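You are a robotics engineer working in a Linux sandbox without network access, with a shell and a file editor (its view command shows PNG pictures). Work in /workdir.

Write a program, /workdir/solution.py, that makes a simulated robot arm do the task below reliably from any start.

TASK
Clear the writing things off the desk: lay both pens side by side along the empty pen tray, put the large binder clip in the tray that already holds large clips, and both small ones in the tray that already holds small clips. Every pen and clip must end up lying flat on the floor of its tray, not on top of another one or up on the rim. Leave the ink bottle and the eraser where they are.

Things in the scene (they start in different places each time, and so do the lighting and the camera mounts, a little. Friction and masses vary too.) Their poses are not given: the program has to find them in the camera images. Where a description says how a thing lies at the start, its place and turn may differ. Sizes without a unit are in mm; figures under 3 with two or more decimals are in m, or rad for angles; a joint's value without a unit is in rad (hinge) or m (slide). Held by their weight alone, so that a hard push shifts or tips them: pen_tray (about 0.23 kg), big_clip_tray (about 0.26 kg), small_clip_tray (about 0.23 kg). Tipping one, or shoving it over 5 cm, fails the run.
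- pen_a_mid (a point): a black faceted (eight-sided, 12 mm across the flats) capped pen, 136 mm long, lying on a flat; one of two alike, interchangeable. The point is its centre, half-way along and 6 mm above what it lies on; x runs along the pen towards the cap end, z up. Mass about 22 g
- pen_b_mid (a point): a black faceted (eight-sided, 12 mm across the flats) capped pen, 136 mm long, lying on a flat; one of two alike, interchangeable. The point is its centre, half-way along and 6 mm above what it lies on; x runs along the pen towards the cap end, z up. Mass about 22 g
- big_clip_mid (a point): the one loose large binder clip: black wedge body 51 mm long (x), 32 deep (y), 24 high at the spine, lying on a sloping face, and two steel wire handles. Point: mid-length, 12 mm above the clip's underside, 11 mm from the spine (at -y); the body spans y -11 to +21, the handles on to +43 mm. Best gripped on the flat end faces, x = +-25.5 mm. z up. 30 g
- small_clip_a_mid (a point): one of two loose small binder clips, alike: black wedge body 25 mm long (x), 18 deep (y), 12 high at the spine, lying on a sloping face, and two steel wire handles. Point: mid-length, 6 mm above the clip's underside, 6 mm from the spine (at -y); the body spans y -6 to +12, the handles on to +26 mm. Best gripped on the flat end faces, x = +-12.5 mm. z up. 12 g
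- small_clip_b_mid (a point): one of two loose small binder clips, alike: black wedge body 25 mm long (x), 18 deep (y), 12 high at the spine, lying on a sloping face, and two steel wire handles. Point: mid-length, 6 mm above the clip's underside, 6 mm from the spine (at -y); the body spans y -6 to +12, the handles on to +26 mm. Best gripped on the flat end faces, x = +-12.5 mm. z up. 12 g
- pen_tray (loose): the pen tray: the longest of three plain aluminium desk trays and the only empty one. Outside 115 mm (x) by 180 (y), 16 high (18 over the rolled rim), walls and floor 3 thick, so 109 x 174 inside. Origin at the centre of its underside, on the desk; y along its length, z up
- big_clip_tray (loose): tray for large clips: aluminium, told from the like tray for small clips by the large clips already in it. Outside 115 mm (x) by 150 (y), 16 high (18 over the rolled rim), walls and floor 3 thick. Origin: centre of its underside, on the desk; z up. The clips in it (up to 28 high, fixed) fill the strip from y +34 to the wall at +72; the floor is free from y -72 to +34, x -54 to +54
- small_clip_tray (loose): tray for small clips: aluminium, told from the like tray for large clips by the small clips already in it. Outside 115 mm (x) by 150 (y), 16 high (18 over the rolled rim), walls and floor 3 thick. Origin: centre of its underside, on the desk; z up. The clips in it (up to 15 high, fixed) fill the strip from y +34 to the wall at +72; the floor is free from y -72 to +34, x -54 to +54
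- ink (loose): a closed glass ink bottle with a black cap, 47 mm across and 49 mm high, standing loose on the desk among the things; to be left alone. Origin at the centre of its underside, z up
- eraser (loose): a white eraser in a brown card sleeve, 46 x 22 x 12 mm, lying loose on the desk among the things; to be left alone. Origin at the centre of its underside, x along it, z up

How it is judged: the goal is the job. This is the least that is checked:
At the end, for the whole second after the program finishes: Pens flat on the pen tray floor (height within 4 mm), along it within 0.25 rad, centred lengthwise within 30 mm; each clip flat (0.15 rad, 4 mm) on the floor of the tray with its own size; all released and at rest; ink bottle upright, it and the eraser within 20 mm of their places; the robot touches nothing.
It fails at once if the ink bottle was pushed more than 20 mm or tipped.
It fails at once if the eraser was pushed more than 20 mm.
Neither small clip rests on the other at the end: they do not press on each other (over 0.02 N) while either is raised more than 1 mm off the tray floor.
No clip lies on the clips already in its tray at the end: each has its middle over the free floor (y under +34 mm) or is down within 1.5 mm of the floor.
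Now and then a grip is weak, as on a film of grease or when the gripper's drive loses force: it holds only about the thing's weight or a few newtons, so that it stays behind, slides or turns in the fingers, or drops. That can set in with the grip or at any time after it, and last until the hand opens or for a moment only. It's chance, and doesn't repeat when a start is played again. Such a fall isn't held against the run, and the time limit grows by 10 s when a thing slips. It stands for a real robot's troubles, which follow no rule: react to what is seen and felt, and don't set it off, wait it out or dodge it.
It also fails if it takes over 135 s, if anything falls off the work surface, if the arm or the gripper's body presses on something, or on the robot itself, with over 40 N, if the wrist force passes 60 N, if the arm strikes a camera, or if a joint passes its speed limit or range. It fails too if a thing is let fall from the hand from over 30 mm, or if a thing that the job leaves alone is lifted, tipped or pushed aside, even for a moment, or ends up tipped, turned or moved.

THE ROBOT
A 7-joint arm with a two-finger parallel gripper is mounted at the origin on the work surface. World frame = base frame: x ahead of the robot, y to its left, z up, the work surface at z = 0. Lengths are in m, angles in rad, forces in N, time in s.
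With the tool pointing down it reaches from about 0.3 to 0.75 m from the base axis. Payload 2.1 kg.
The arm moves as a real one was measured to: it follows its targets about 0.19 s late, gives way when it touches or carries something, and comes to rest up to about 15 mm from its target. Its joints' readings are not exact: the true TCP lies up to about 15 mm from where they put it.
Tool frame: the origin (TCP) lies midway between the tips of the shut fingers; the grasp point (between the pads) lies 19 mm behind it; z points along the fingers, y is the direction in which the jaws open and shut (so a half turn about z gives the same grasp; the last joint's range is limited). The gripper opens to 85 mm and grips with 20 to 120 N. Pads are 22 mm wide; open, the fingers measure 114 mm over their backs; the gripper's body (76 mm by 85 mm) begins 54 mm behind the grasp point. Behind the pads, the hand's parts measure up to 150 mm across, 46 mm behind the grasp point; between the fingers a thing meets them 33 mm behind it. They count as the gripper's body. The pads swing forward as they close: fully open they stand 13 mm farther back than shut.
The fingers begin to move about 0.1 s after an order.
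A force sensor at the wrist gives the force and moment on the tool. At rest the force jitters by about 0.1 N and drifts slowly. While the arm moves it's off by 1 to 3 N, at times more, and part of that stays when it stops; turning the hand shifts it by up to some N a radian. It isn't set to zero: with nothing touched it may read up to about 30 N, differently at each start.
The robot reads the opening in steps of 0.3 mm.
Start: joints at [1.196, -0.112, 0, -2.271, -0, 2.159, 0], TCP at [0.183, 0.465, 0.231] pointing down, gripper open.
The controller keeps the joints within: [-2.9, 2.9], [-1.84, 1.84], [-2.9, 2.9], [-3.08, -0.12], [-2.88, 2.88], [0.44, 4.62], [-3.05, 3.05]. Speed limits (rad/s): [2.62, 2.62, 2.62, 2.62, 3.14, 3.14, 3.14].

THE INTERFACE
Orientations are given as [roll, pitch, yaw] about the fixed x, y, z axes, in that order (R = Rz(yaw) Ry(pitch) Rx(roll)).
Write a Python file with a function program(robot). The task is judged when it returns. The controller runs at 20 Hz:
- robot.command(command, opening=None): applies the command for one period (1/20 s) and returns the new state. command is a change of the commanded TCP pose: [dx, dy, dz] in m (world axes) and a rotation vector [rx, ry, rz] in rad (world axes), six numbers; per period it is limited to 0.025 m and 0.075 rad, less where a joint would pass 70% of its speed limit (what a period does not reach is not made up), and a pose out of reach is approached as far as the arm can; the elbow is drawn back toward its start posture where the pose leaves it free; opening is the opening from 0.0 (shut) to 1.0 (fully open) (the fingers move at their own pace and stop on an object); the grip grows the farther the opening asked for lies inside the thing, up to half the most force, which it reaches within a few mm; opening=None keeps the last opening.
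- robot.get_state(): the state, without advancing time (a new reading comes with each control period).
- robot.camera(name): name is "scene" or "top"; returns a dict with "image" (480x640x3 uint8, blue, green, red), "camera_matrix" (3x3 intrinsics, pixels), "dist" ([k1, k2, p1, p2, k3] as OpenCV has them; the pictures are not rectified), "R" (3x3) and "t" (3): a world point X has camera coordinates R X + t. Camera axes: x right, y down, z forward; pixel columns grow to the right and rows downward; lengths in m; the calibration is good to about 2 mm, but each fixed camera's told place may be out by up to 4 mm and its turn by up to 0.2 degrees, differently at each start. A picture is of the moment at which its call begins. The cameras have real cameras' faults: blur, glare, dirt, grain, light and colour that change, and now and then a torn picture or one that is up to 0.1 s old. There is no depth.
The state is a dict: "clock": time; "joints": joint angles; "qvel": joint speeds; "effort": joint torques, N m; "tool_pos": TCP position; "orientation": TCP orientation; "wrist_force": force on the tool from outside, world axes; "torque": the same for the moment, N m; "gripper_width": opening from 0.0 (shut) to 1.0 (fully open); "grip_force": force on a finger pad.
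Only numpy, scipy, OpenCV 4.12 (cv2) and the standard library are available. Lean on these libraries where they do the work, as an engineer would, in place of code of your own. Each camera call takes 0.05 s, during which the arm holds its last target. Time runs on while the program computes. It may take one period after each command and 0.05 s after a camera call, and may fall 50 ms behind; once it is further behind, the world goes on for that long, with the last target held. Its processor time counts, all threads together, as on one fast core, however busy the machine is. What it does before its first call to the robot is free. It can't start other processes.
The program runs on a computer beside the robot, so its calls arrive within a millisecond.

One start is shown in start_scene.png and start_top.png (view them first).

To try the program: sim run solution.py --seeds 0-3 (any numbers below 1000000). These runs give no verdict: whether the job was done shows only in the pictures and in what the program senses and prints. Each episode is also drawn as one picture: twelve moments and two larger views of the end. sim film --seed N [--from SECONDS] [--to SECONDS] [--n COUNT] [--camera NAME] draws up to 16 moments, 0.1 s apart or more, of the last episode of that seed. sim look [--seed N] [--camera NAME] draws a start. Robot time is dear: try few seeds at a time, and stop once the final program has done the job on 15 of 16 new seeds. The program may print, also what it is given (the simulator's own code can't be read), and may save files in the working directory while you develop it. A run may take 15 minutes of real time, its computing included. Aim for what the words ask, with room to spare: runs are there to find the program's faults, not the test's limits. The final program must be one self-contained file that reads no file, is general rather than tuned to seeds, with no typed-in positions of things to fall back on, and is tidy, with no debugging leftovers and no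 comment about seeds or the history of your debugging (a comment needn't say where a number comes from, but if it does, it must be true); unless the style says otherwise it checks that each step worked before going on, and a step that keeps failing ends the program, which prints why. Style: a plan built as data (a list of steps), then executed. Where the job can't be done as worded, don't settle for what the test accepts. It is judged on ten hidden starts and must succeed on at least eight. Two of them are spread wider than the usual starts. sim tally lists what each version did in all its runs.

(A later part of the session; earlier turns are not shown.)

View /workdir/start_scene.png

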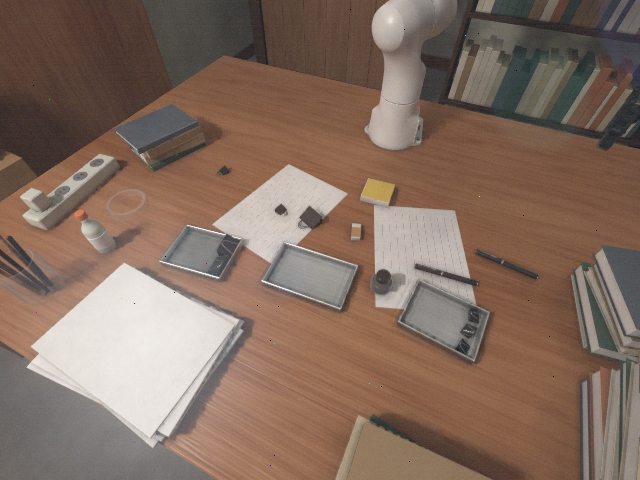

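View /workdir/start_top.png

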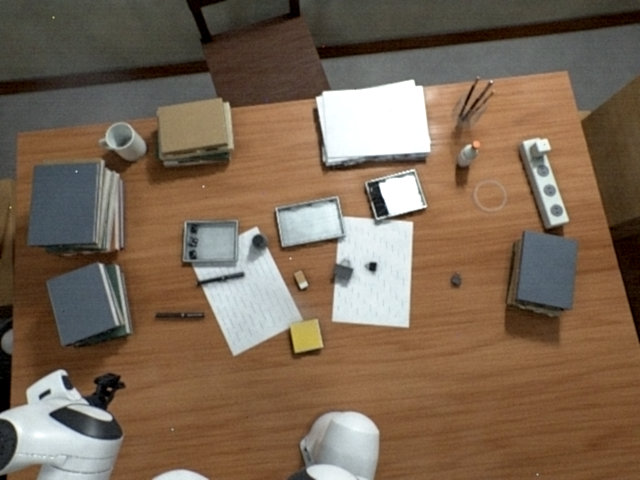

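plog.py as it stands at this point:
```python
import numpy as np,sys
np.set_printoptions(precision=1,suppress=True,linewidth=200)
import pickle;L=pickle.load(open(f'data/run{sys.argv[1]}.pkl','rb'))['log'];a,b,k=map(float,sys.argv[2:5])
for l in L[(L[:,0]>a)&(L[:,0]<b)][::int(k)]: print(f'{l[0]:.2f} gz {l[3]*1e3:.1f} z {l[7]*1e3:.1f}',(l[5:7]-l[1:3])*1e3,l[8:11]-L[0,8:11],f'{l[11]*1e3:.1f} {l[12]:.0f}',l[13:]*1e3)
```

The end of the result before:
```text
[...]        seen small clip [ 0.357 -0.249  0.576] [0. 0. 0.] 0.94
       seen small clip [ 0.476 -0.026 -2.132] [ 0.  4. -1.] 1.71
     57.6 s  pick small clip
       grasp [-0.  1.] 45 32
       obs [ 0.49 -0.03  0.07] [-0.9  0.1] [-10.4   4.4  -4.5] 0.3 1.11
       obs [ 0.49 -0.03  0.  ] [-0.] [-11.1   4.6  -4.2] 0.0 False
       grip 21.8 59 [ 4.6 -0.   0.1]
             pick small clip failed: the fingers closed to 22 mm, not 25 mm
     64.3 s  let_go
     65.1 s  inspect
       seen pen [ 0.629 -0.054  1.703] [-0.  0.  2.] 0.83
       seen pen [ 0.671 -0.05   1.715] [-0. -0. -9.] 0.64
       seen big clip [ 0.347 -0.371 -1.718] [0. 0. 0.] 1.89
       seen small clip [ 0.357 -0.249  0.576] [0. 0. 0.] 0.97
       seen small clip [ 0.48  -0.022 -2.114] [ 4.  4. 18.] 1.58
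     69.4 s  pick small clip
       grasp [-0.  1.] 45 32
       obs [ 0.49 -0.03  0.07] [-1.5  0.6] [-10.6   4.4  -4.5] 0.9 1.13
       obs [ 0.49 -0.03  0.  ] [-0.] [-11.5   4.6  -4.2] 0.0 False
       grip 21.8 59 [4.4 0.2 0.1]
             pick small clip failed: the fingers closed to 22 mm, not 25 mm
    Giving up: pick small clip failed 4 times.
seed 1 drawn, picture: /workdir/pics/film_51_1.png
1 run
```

```bash
cd /workdir; python3 plog.py 1 59 64.5 1; python3 plog.py 1 40 46.3 2
```

View /workdir/pics/show.png

```text
59.05 gz 159.8 z 190.7 [-32.6  64.1] [-0.1 -0.7 -0.2] 44.9 0 [  -3.6  -28.2 -235.1]
59.10 gz 153.2 z 184.9 [-29.6  64.1] [-1.2 -1.4  0.1] 44.9 0 [  -3.9  -28.  -232.3]
59.15 gz 146.4 z 178.8 [-26.7  63.8] [1.6 0.6 0.7] 44.9 0 [  -4.2  -27.8 -228.9]
59.20 gz 139.6 z 172.5 [-23.8  63. ] [ 1.6 -0.7 -0.3] 44.9 0 [  -4.6  -27.5 -224.5]
59.25 gz 132.7 z 166.0 [-21.   61.9] [-0.4  2.8  0.1] 44.9 0 [  -5.   -27.2 -219.3]
59.30 gz 125.9 z 159.3 [-18.4  60.4] [0.3 1.  0.9] 44.9 0 [  -5.3  -26.9 -213.3]
59.35 gz 119.2 z 152.6 [-16.   58.4] [-0.9 -1.6  1.7] 44.9 0 [  -5.1  -26.6 -206.7]
59.40 gz 112.6 z 145.8 [-13.8  56. ] [-1.8 -2.1  1.6] 44.9 0 [  -4.4  -26.2 -199.5]
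59.45 gz 106.2 z 139.0 [-11.7  53.1] [-0.6 -1.   0.6] 44.9 0 [  -3.4  -25.9 -191.6]
59.50 gz 100.2 z 132.2 [-10.1  49.9] [ 0.6 -0.2  1.1] 44.9 0 [  -1.9  -25.7 -183.1]
59.55 gz 94.5 z 125.6 [-8.6 46.3] [ 0.6 -0.2 -0.1] 44.9 0 [  -0.   -25.6 -173.9]
59.60 gz 89.2 z 119.1 [-7.5 42.3] [ 0.1 -0.2  0.3] 44.9 0 [   2.2  -25.6 -164.1]
59.65 gz 84.5 z 112.9 [-6.6 38.1] [-0.5  0.8  0.9] 44.9 0 [   4.6  -25.9 -153.6]
59.70 gz 80.3 z 106.9 [-6.2 33.5] [-0.7  1.4  0.8] 44.9 0 [   7.2  -26.3 -142.4]
59.75 gz 76.7 z 101.3 [-5.8 28.7] [-0.3 -0.3  0.2] 44.9 0 [   9.9  -26.8 -130.6]
59.80 gz 73.8 z 96.2 [-5.8 23.6] [-0.9 -0.6 -0.2] 44.9 0 [  12.5  -27.5 -117.8]
59.85 gz 71.7 z 91.5 [-6.1 18.5] [-1.4 -0.7  0.2] 44.9 0 [  14.3  -28.2 -103.8]
59.90 gz 70.4 z 87.4 [-6.5 13.3] [-0.9 -0.8 -0.3] 44.9 0 [ 15.3 -28.9 -88.4]
59.95 gz 70.0 z 83.9 [-6.9  7.9] [-0.2 -1.5 -0.5] 44.9 0 [ 15.9 -29.5 -72.2]
60.00 gz 70.0 z 81.1 [-7.4  3. ] [-0.5 -0.8 -0.7] 44.9 0 [ 16.3 -30.1 -57.4]
60.05 gz 70.0 z 79.0 [-7.7 -0.5] [-1.1 -1.2  0.3] 44.9 0 [ 16.8 -30.9 -46.8]
60.10 gz 70.0 z 77.6 [-7.9 -2.8] [-0.8 -0.4 -0.5] 44.9 0 [ 17.3 -31.2 -39.5]
60.15 gz 70.0 z 77.0 [-7.6 -3.9] [-1.  -0.2 -0.3] 44.9 0 [ 17.1 -30.1 -32.8]
60.20 gz 70.0 z 76.9 [-6.8 -4.2] [-0.8 -0.4  0.1] 44.9 0 [ 15.9 -27.2 -26.3]
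60.25 gz 70.0 z 77.1 [-5.7 -3.9] [-0.9 -0.1  0.9] 44.9 0 [ 14.1 -23.2 -20.1]
60.30 gz 70.0 z 77.4 [-4.4 -3.1] [-0.4 -0.3  0.5] 44.9 0 [ 11.7 -18.4 -14.5]
60.35 gz 70.0 z 77.5 [-3.1 -2.1] [0.1 0.3 0.3] 44.9 0 [  9.  -13.5  -9.6]
60.40 gz 70.0 z 77.3 [-1.9 -1.1] [-0.7 -0.  -0.2] 44.9 0 [ 6.3 -8.9 -5.5]
60.45 gz 70.0 z 76.8 [-1.  -0.2] [-1.1 -1.   0.2] 44.9 0 [ 3.9 -5.  -2. ]
60.50 gz 70.0 z 76.0 [-0.3  0.5] [-0.8 -0.4  0.3] 44.9 0 [ 1.9 -1.8  0.6]
60.55 gz 70.0 z 75.0 [0.1 1.1] [-1.  -0.   0.3] 44.9 0 [0.3 0.5 2.8]
60.60 gz 70.0 z 73.7 [0.4 1.4] [-1.1 -0.3  0.6] 44.9 0 [-0.8  2.   4.6]
60.65 gz 70.0 z 72.5 [0.5 1.5] [-0.6  0.6  0.2] 44.9 0 [-1.4  2.8  6. ]
60.70 gz 70.0 z 71.3 [0.5 1.4] [-0.9  0.5  0.3] 44.9 0 [-1.6  3.   6.8]
60.75 gz 70.0 z 70.2 [0.5 1.3] [-0.9  0.5  0.5] 44.9 0 [-1.6  2.8  7.3]
60.80 gz 70.0 z 69.2 [0.4 1. ] [-1.  -0.2  0.5] 44.9 0 [-1.7  2.5  7.8]
60.85 gz 70.0 z 68.5 [0.3 0.9] [-0.7 -0.3  0.5] 44.9 0 [-1.8  2.   8.1]
60.90 gz 70.0 z 68.0 [0.2 0.7] [-0.7  0.2  0.2] 44.9 0 [-2.   1.5  8.7]
60.95 gz 70.0 z 67.6 [0.  0.6] [-0.6  0.1  0.1] 44.9 0 [-2.4  1.   9.1]
61.15 gz 70.0 z 67.4 [-0.1  0.7] [-0.7  0.1  0.4] 44.9 0 [-3.9  0.7  9.9]
61.27 gz 69.6 z 67.4 [-0.3  0.8] [-0.6  0.1  0.3] 44.9 0 [-4.2  0.7  9.9]
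61.32 gz 68.5 z 67.4 [-0.3  0.8] [-0.6  0.   0.4] 44.9 0 [-4.4  0.6  9.8]
61.37 gz 66.7 z 67.4 [-0.3  1. ] [-0.8 -0.   0.4] 44.9 0 [-4.6  0.6  9.7]
61.42 gz 64.3 z 67.3 [-0.3  1.1] [-0.8  0.2  0.3] 44.9 0 [-4.9  0.6  9.6]
61.47 gz 61.4 z 67.3 [-0.2  1.2] [-0.6 -0.2  0.6] 44.9 0 [-5.2  1.   9.4]
61.52 gz 58.1 z 66.9 [-0.   1.3] [-0.6 -0.3  0.5] 44.9 0 [-5.3  1.7  9.2]
61.57 gz 54.4 z 66.0 [0.3 1.4] [-0.5 -0.5  0.2] 44.9 0 [-5.1  2.6  9.1]
61.62 gz 50.4 z 64.4 [0.5 1.3] [-1.1 -0.2  0.8] 44.9 0 [-4.7  3.4  8.9]
61.67 gz 46.2 z 62.1 [0.6 1.2] [-0.4 -0.7  0.7] 44.9 0 [-4.   4.   8.8]
61.72 gz 41.8 z 59.2 [0.6 1.1] [-0.  -0.3  0.3] 44.9 0 [-3.   4.2  8.6]
61.77 gz 37.4 z 55.6 [0.4 0.9] [ 0.1 -0.3  0.6] 44.9 0 [-1.9  4.   8.4]
61.82 gz 32.9 z 51.6 [0.2 0.7] [ 0.6 -0.4  0.5] 44.9 0 [-0.6  3.5  8.2]
61.87 gz 28.5 z 47.2 [-0.1  0.4] [-0.7  0.3  0.9] 44.9 0 [0.8 2.8 7.8]
61.92 gz 24.3 z 42.6 [-0.4  0.3] [-0.6  1.8  0.4] 44.9 0 [2.1 1.9 7.4]
61.97 gz 20.3 z 37.9 [-0.8  0.1] [-0.8  0.1 -0.2] 44.9 0 [3.4 1.  6.6]
62.02 gz 16.6 z 33.1 [-1.2 -0.1] [-0.2 -0.3  0.2] 44.9 0 [4.6 0.  5.4]
62.07 gz 13.3 z 28.5 [-1.7 -0.3] [-1.1 -0.6  0.2] 44.9 0 [ 5.7 -0.9  3.9]
62.12 gz 10.4 z 24.0 [-2.3 -0.5] [ 0.3 -1.2  0.2] 44.9 0 [ 6.5 -1.8  2.3]
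62.17 gz 8.0 z 19.8 [-2.7 -0.7] [-0.2  0.1  0.1] 44.9 0 [ 7.2 -2.4  0.7]
62.22 gz 6.2 z 15.9 [-3.2 -0.8] [-0.7 -0.2 -0.6] 44.9 0 [ 7.4 -2.9 -0.5]
62.27 gz 5.1 z 12.4 [-3.7 -0.8] [-1.4 -0.3  0.3] 44.9 0 [ 7.1 -3.3 -1.5]
62.32 gz 4.7 z 9.4 [-4.  -0.8] [-1.2  0.3  0.3] 44.9 0 [ 6.5 -3.7 -2.2]
62.37 gz 3.8 z 6.9 [-4.2 -0.8] [-0.3  0.3 -0.6] 44.9 0 [ 5.7 -4.  -2.5]
62.42 gz 2.9 z 5.1 [-4.  -0.7] [-0.9  0.1 -0.4] 44.9 0 [ 4.8 -4.1 -2.8]
62.47 gz 2.0 z 3.8 [-3.6 -0.7] [-0.7  0.2 -0.4] 44.9 0 [ 3.9 -3.9 -2.8]
62.52 gz 1.1 z 3.0 [-2.9 -0.6] [-0.6 -0.2  0.4] 44.9 0 [ 2.9 -3.3 -2.6]
62.57 gz 0.2 z 2.4 [-2.2 -0.5] [-0.7 -0.1  0.4] 44.9 0 [ 2.  -2.5 -2.4]
62.62 gz -0.7 z 2.0 [-1.4 -0.4] [-0.6 -0.1 -0.1] 44.9 0 [ 1.1 -1.5 -2.1]
62.67 gz -1.6 z 1.5 [-0.6 -0.3] [-0.4 -0.   0.5] 44.9 0 [ 0.4 -0.6 -1.8]
62.72 gz -2.5 z 1.0 [ 0.  -0.2] [-0.5 -0.   0.4] 44.9 0 [-0.1  0.2 -1.5]
62.77 gz -3.4 z 0.4 [ 0.5 -0.1] [-0.7 -0.1 -0.2] 44.9 0 [-0.6  0.8 -1.4]
62.82 gz -4.3 z -0.4 [ 0.9 -0.1] [-0.5 -0.2  0. ] 44.9 0 [-0.9  1.2 -1.3]
62.87 gz -5.2 z -1.2 [1.1 0. ] [-0.5  0.1  0.2] 44.9 0 [-1.2  1.4 -1.2]
62.92 gz -6.1 z -2.1 [1.1 0.1] [-0.4  0.1  0.6] 44.9 0 [-1.5  1.4 -1.2]
62.97 gz -7.0 z -2.3 [1.3 0.1] [-4.8  0.6  5.4] 44.9 2 [-1.8  2.  -0.9]
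63.02 gz -5.6 z -2.3 [1.3 0.1] [-4.9  0.5  7. ] 44.9 3 [-2.2  1.9 -0.7]
63.07 gz -2.6 z -2.3 [1.3 0.1] [-5.1  0.3  8.7] 44.9 4 [-2.5  1.8 -0.4]
63.12 gz 0.5 z -2.3 [1.3 0.1] [-5.1  0.4  9.1] 44.9 4 [-2.9  1.9 -0.2]
63.17 gz 1.8 z -2.3 [1.3 0.1] [-4.7  0.4  6.6] 44.9 3 [-3.1  2.  -0. ]
63.22 gz 1.8 z -2.2 [1.4 0.1] [-4.4  0.4  5.4] 44.9 3 [-3.2  2.1 -0. ]
63.27 gz 1.8 z -2.2 [1.4 0.1] [-4.4  0.2  5.2] 44.9 2 [-3.2  2.2  0.1]
63.32 gz 1.8 z -2.2 [1.4 0.1] [-4.4  0.1  5.1] 44.9 2 [-3.3  2.2  0. ]
63.37 gz 1.8 z -2.2 [1.4 0.1] [-4.5  0.2  5.2] 44.9 2 [-3.4  2.1  0.2]
63.42 gz 1.8 z -2.2 [1.4 0.1] [-4.6  0.1  5.1] 44.9 2 [-3.5  2.2  0.3]
63.47 gz 1.8 z -2.2 [1.4 0.1] [-4.5  0.1  5. ] 44.9 2 [-3.7  2.2  0.3]
63.52 gz 1.8 z -2.2 [1.4 0.1] [-4.3 -0.   4.6] 44.9 2 [-3.8  2.3  0.4]
63.57 gz 1.8 z -2.2 [1.4 0.1] [-4.3  0.   4.2] 44.9 2 [-3.9  2.2  0.6]
63.62 gz 1.8 z -2.1 [1.4 0.1] [-4.3 -0.   4. ] 44.9 2 [-4.1  2.4  0.6]
63.67 gz 1.8 z -2.1 [1.4 0.1] [-4.2 -0.1  3.5] 44.9 2 [-4.2  2.4  0.6]
63.72 gz 1.8 z -2.1 [1.4 0.1] [-2.3 -0.2  2.1] 44.9 1 [-4.2  2.4  0.7]
63.77 gz 1.8 z -2.1 [1.5 0.2] [-0.8 -0.3  0.7] 44.9 0 [-4.3  2.5  0.7]
63.82 gz 1.8 z -2.0 [1.7 0.3] [-0.4  0.2  0.3] 44.9 0 [-4.5  2.8  0.4]
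63.87 gz 1.8 z -1.9 [1.9 0.6] [-0.3  0.1  0.2] 44.9 0 [-4.6  3.2 -0.1]
63.92 gz 1.8 z -1.7 [2.2 0.9] [-0.3  0.   0.3] 44.9 0 [-4.8  3.7 -0.6]
63.97 gz 1.8 z -1.4 [2.4 1.2] [-0.6  0.4  0.3] 44.9 0 [-5.   4.3 -1.1]
64.02 gz 1.8 z -1.1 [2.6 1.3] [-0.4  0.5  0.2] 39.1 0 [-5.1  5.  -1.3]
64.07 gz 1.8 z -0.5 [3.  1.2] [-4.  -2.4  4.1] 31.9 2 [-4.7  6.  -2.1]
64.12 gz 1.8 z 0.3 [3.5 0.5] [-1.2  0.4  0.9] 24.3 8 [-4.   7.6 -2.4]
64.17 gz 1.8 z 1.1 [4.  0.2] [-1.4  0.1  0.4] 21.8 59 [-3.6  9.2 -2.9]
64.22 gz 1.8 z 1.6 [4.3 0. ] [-0.8 -0.1  0.5] 21.8 59 [-3.1 10.2 -3.8]
64.27 gz 1.8 z 1.9 [ 4.6 -0. ] [-0.7 -0.3  0.5] 21.8 59 [-2.6 10.8 -4.9]
64.32 gz 1.8 z 2.0 [4.6 0. ] [-0.8 -0.   0.5] 21.8 59 [-2.1 11.  -5.7]
64.37 gz 1.8 z 2.0 [ 4.6 -0. ] [-0.8  0.   0.2] 21.8 59 [-1.5 11.  -6. ]
64.42 gz 1.8 z 2.0 [ 4.6 -0. ] [-0.7 -0.   0.6] 27.6 0 [-0.9 10.9 -5.9]
64.47 gz 1.8 z 2.0 [ 4.5 -0. ] [-0.7 -0.1  0.4] 28.8 0 [-0.4 10.5 -5.7]
40.03 gz 40.5 z 8.9 [3.1 3.1] [ 0.5 -1.2 -1.7] 11.3 17 [-7.5  4.8 -1.9]
40.13 gz 46.0 z 20.2 [3.3 3.7] [-0.9  0.5 -1. ] 11.3 17 [-8.5  2.2 -2.4]
40.23 gz 50.8 z 33.6 [4.1 4.5] [0.2 1.9 0.8] 11.3 17 [-9.6  2.5 -4.6]
40.33 gz 60.6 z 44.3 [4.6 4.5] [ 0.3 -0.1  0.8] 11.3 17 [-9.9  4.3 -6.6]
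40.43 gz 68.7 z 51.8 [3.5 3.6] [-0.  -0.3 -0.2] 11.3 17 [-8.   2.7 -7. ]
40.53 gz 70.0 z 58.8 [1.  2.5] [-0.5 -0.  -0.5] 11.3 17 [-5.2 -0.2 -2.9]
40.63 gz 70.0 z 65.2 [-7.4  2.1] [-0.7 -0.6 -0.1] 11.3 17 [-3.3 -0.4 21.7]
40.73 gz 70.0 z 68.9 [-21.2   2.5] [-0.6 -0.3 -0.2] 11.3 17 [-1.3  1.7 65. ]
40.83 gz 70.0 z 70.6 [-38.2   3.2] [-0.9  0.5 -0.2] 11.3 17 [  0.8   4.  111.3]
40.93 gz 70.0 z 73.7 [-53.7   4.8] [-2.3 -0.3  0.4] 11.3 17 [  0.6   6.5 149.6]
41.03 gz 70.0 z 77.4 [-63.8   7.3] [-0.2  1.3  0.4] 11.3 17 [  0.2   9.7 181.5]
41.13 gz 70.0 z 80.2 [-68.5  10.6] [0.6 0.2 1.3] 11.3 17 [  0.3  12.2 207.8]
41.23 gz 70.0 z 81.6 [-68.4  15.1] [-0.2 -1.1 -0.7] 11.3 17 [  0.9  13.2 228.2]
41.33 gz 70.0 z 81.3 [-63.9  20. ] [0.6 0.4 1.6] 11.3 17 [  2.2  12.8 242.9]
41.43 gz 70.0 z 79.9 [-55.6  24.5] [ 0.1 -0.1  2. ] 11.3 17 [  3.7  11.4 252.1]
41.53 gz 70.0 z 77.8 [-44.8  27.8] [ 0.1 -1.3  2.6] 11.3 17 [  5.1   9.6 256.4]
41.63 gz 70.0 z 75.6 [-32.7  29.3] [ 0.6 -0.7 -2.7] 11.3 17 [  6.    7.9 255.7]
41.73 gz 70.0 z 73.5 [-20.7  28.8] [-0.2  1.3  0.2] 11.3 17 [  6.3   6.3 250.3]
41.83 gz 70.0 z 71.8 [-10.5  26.5] [ 1.2 -0.6 -0.6] 11.3 17 [  6.1   5.2 239.8]
41.93 gz 70.0 z 70.7 [-3.  22.9] [0.9 0.7 0.6] 11.3 17 [  5.6   4.2 224.1]
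42.03 gz 70.0 z 70.6 [ 2.4 18.4] [ 0.3 -0.2 -0.2] 11.3 17 [  4.9   3.1 202.9]
42.13 gz 70.0 z 70.1 [ 6.5 13.4] [-0.6 -0.3  0.9] 11.3 17 [  3.8   1.6 176.3]
42.23 gz 70.0 z 68.1 [7.1 8.1] [ 0.6 -1.   0.9] 11.3 17 [  2.6  -3.7 144.1]
42.33 gz 70.0 z 66.4 [4.5 2.4] [ 1.7 -0.3  0.2] 11.3 17 [  1.6 -10.5 106.2]
42.43 gz 70.0 z 65.8 [ 0.5 -3.3] [-0.3 -0.5  0.1] 11.3 17 [  0.8 -15.7  66. ]
42.53 gz 70.0 z 66.5 [-2.2 -6. ] [0.7 0.1 0.3] 11.3 17 [  0.9 -18.1  39.6]
42.63 gz 70.0 z 67.9 [-3.5 -4.9] [ 0.2 -0.5  0.1] 11.3 17 [  0.4 -18.2  18.9]
42.73 gz 70.0 z 69.6 [-4.1 -2.6] [0.2 0.4 0.7] 11.3 17 [ -1.  -17.    3.1]
42.83 gz 70.0 z 71.2 [-3.8 -0.8] [ 0.6  0.2 -0.1] 11.3 17 [ -1.6 -13.   -7.2]
42.93 gz 70.0 z 71.9 [-3.   0.3] [ 0.1  0.  -0.2] 11.3 17 [ -1.3  -8.2 -12.6]
43.03 gz 70.0 z 72.0 [-2.2  1.2] [ 0.6 -0.2  0.3] 11.3 17 [ -1.1  -4.  -14.5]
43.13 gz 70.0 z 71.7 [-1.7  1.9] [ 0.1  0.1 -0.1] 11.3 17 [ -1.1  -1.1 -15.5]
43.23 gz 69.6 z 71.4 [-1.4  2.2] [ 0.1  0.2 -0.1] 11.3 17 [ -1.1   0.7 -15.9]
43.33 gz 66.4 z 71.2 [-1.3  2. ] [0.1 0.3 0.1] 11.3 17 [ -0.6   1.4 -15.8]
43.43 gz 60.8 z 70.8 [-1.4  0.9] [ 0.2 -0.   0.2] 11.3 17 [  1.4   2.  -15. ]
43.53 gz 53.5 z 69.4 [-2.1 -0.3] [-0.6  0.5  0.4] 11.3 17 [  3.8   2.4 -14. ]
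43.63 gz 45.1 z 66.1 [-3.  -1.3] [ 0.6 -0.1  0.8] 11.3 17 [  5.8   2.4 -13.4]
43.73 gz 36.3 z 60.2 [-3.5 -1.8] [ 0.  -0.1  1. ] 11.3 17 [  7.    2.1 -13.1]
43.83 gz 27.9 z 51.9 [-3.7 -2. ] [ 0.9  0.6 -0.1] 11.3 17 [  7.3   1.1 -12.5]
43.93 gz 20.6 z 42.2 [-4.2 -1.5] [ 0.1 -0.1  0.9] 11.3 17 [  6.   -0.2 -10.3]
44.03 gz 15.0 z 32.6 [-4.8 -0.8] [0.4 0.7 0.1] 11.3 17 [ 3.7 -1.6 -7.3]
44.13 gz 11.9 z 24.5 [-5.3 -0.1] [ 0.3  0.4 -0.2] 11.3 17 [ 1.6 -2.8 -4.4]
44.23 gz 10.5 z 18.8 [-4.9  0.3] [-0.3  0.1 -0.4] 11.3 17 [-0.  -3.4 -1.8]
44.33 gz 8.7 z 15.8 [-3.6  0.5] [ 0.3  0.3 -0.5] 11.3 17 [-1.  -3.1  0.1]
44.43 gz 6.9 z 14.7 [-1.7  0.4] [ 0.4  0.1 -0. ] 11.3 17 [-1.3 -1.8  1.6]
44.53 gz 5.1 z 14.0 [-0.   0.2] [0.6 0.2 0. ] 11.3 17 [-1.2 -0.2  2.6]
44.63 gz 3.3 z 12.9 [1.  0.2] [0.6 0.3 0.3] 11.3 17 [-0.9  0.9  3.3]
44.73 gz 1.5 z 11.3 [1.5 0.1] [0.4 0.1 0. ] 11.3 17 [-0.5  1.2  3.6]
44.83 gz -0.3 z 9.3 [1.4 0.1] [ 0.7 -0.2 -0.2] 11.3 17 [-0.1  1.   3.9]
44.93 gz -2.1 z 7.2 [1.2 0.1] [ 0.4  0.  -0.3] 11.3 17 [0.2 0.6 4.1]
45.03 gz -3.9 z 5.4 [1.  0.1] [ 0.5  0.  -0.3] 11.3 17 [0.4 0.4 4.4]
45.13 gz -5.7 z 3.9 [0.9 0.2] [-0.7  0.3  4.1] 11.3 19 [0.7 0.6 4.5]
45.23 gz -0.9 z 3.9 [1.4 0.1] [ 0. -0.  2.] 11.3 17 [0.9 2.1 4.9]
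45.33 gz 3.9 z 4.0 [1.6 0.2] [0.1 0.1 0.1] 11.3 16 [0.9 2.7 5.3]
45.43 gz 3.9 z 4.4 [2.1 0.1] [ 0.  -0.1  0.3] 11.3 16 [0.9 3.7 5.8]
45.53 gz 3.9 z 4.8 [ 2.7 -0.1] [ 0.3 -0.1  0.2] 19.1 0 [1.  4.8 6.4]
45.63 gz 3.9 z 4.9 [ 2.9 -0.1] [-0.1  0.1 -0.1] 19.1 0 [1.  5.1 6.8]
45.73 gz 9.7 z 5.0 [ 2.9 -0.1] [-0.1 -0.1 -0. ] 19.1 0 [1.1 5.1 6.9]
45.83 gz 23.8 z 5.2 [ 3.  -0.1] [-0.4 -0.  -0.8] 19.1 0 [1.3 5.4 7. ]
45.93 gz 41.4 z 8.4 [ 4.4 -0.3] [-0.  -0.  -1.2] 19.1 0 [1.7 9.8 6.6]
46.03 gz 57.9 z 18.4 [ 6.4 -0.5] [ 0.9  0.3 -0.7] 19.1 0 [ 2.2 14.6  5.1]
46.13 gz 68.5 z 34.9 [ 7.3 -0.9] [ 1.4  1.4 -0.5] 19.1 0 [ 2.8 14.9  3.7]
46.23 gz 70.0 z 53.7 [ 7.4 -1. ] [0.6 0.8 1.2] 19.1 0 [ 3.2 13.8  0.2]
```

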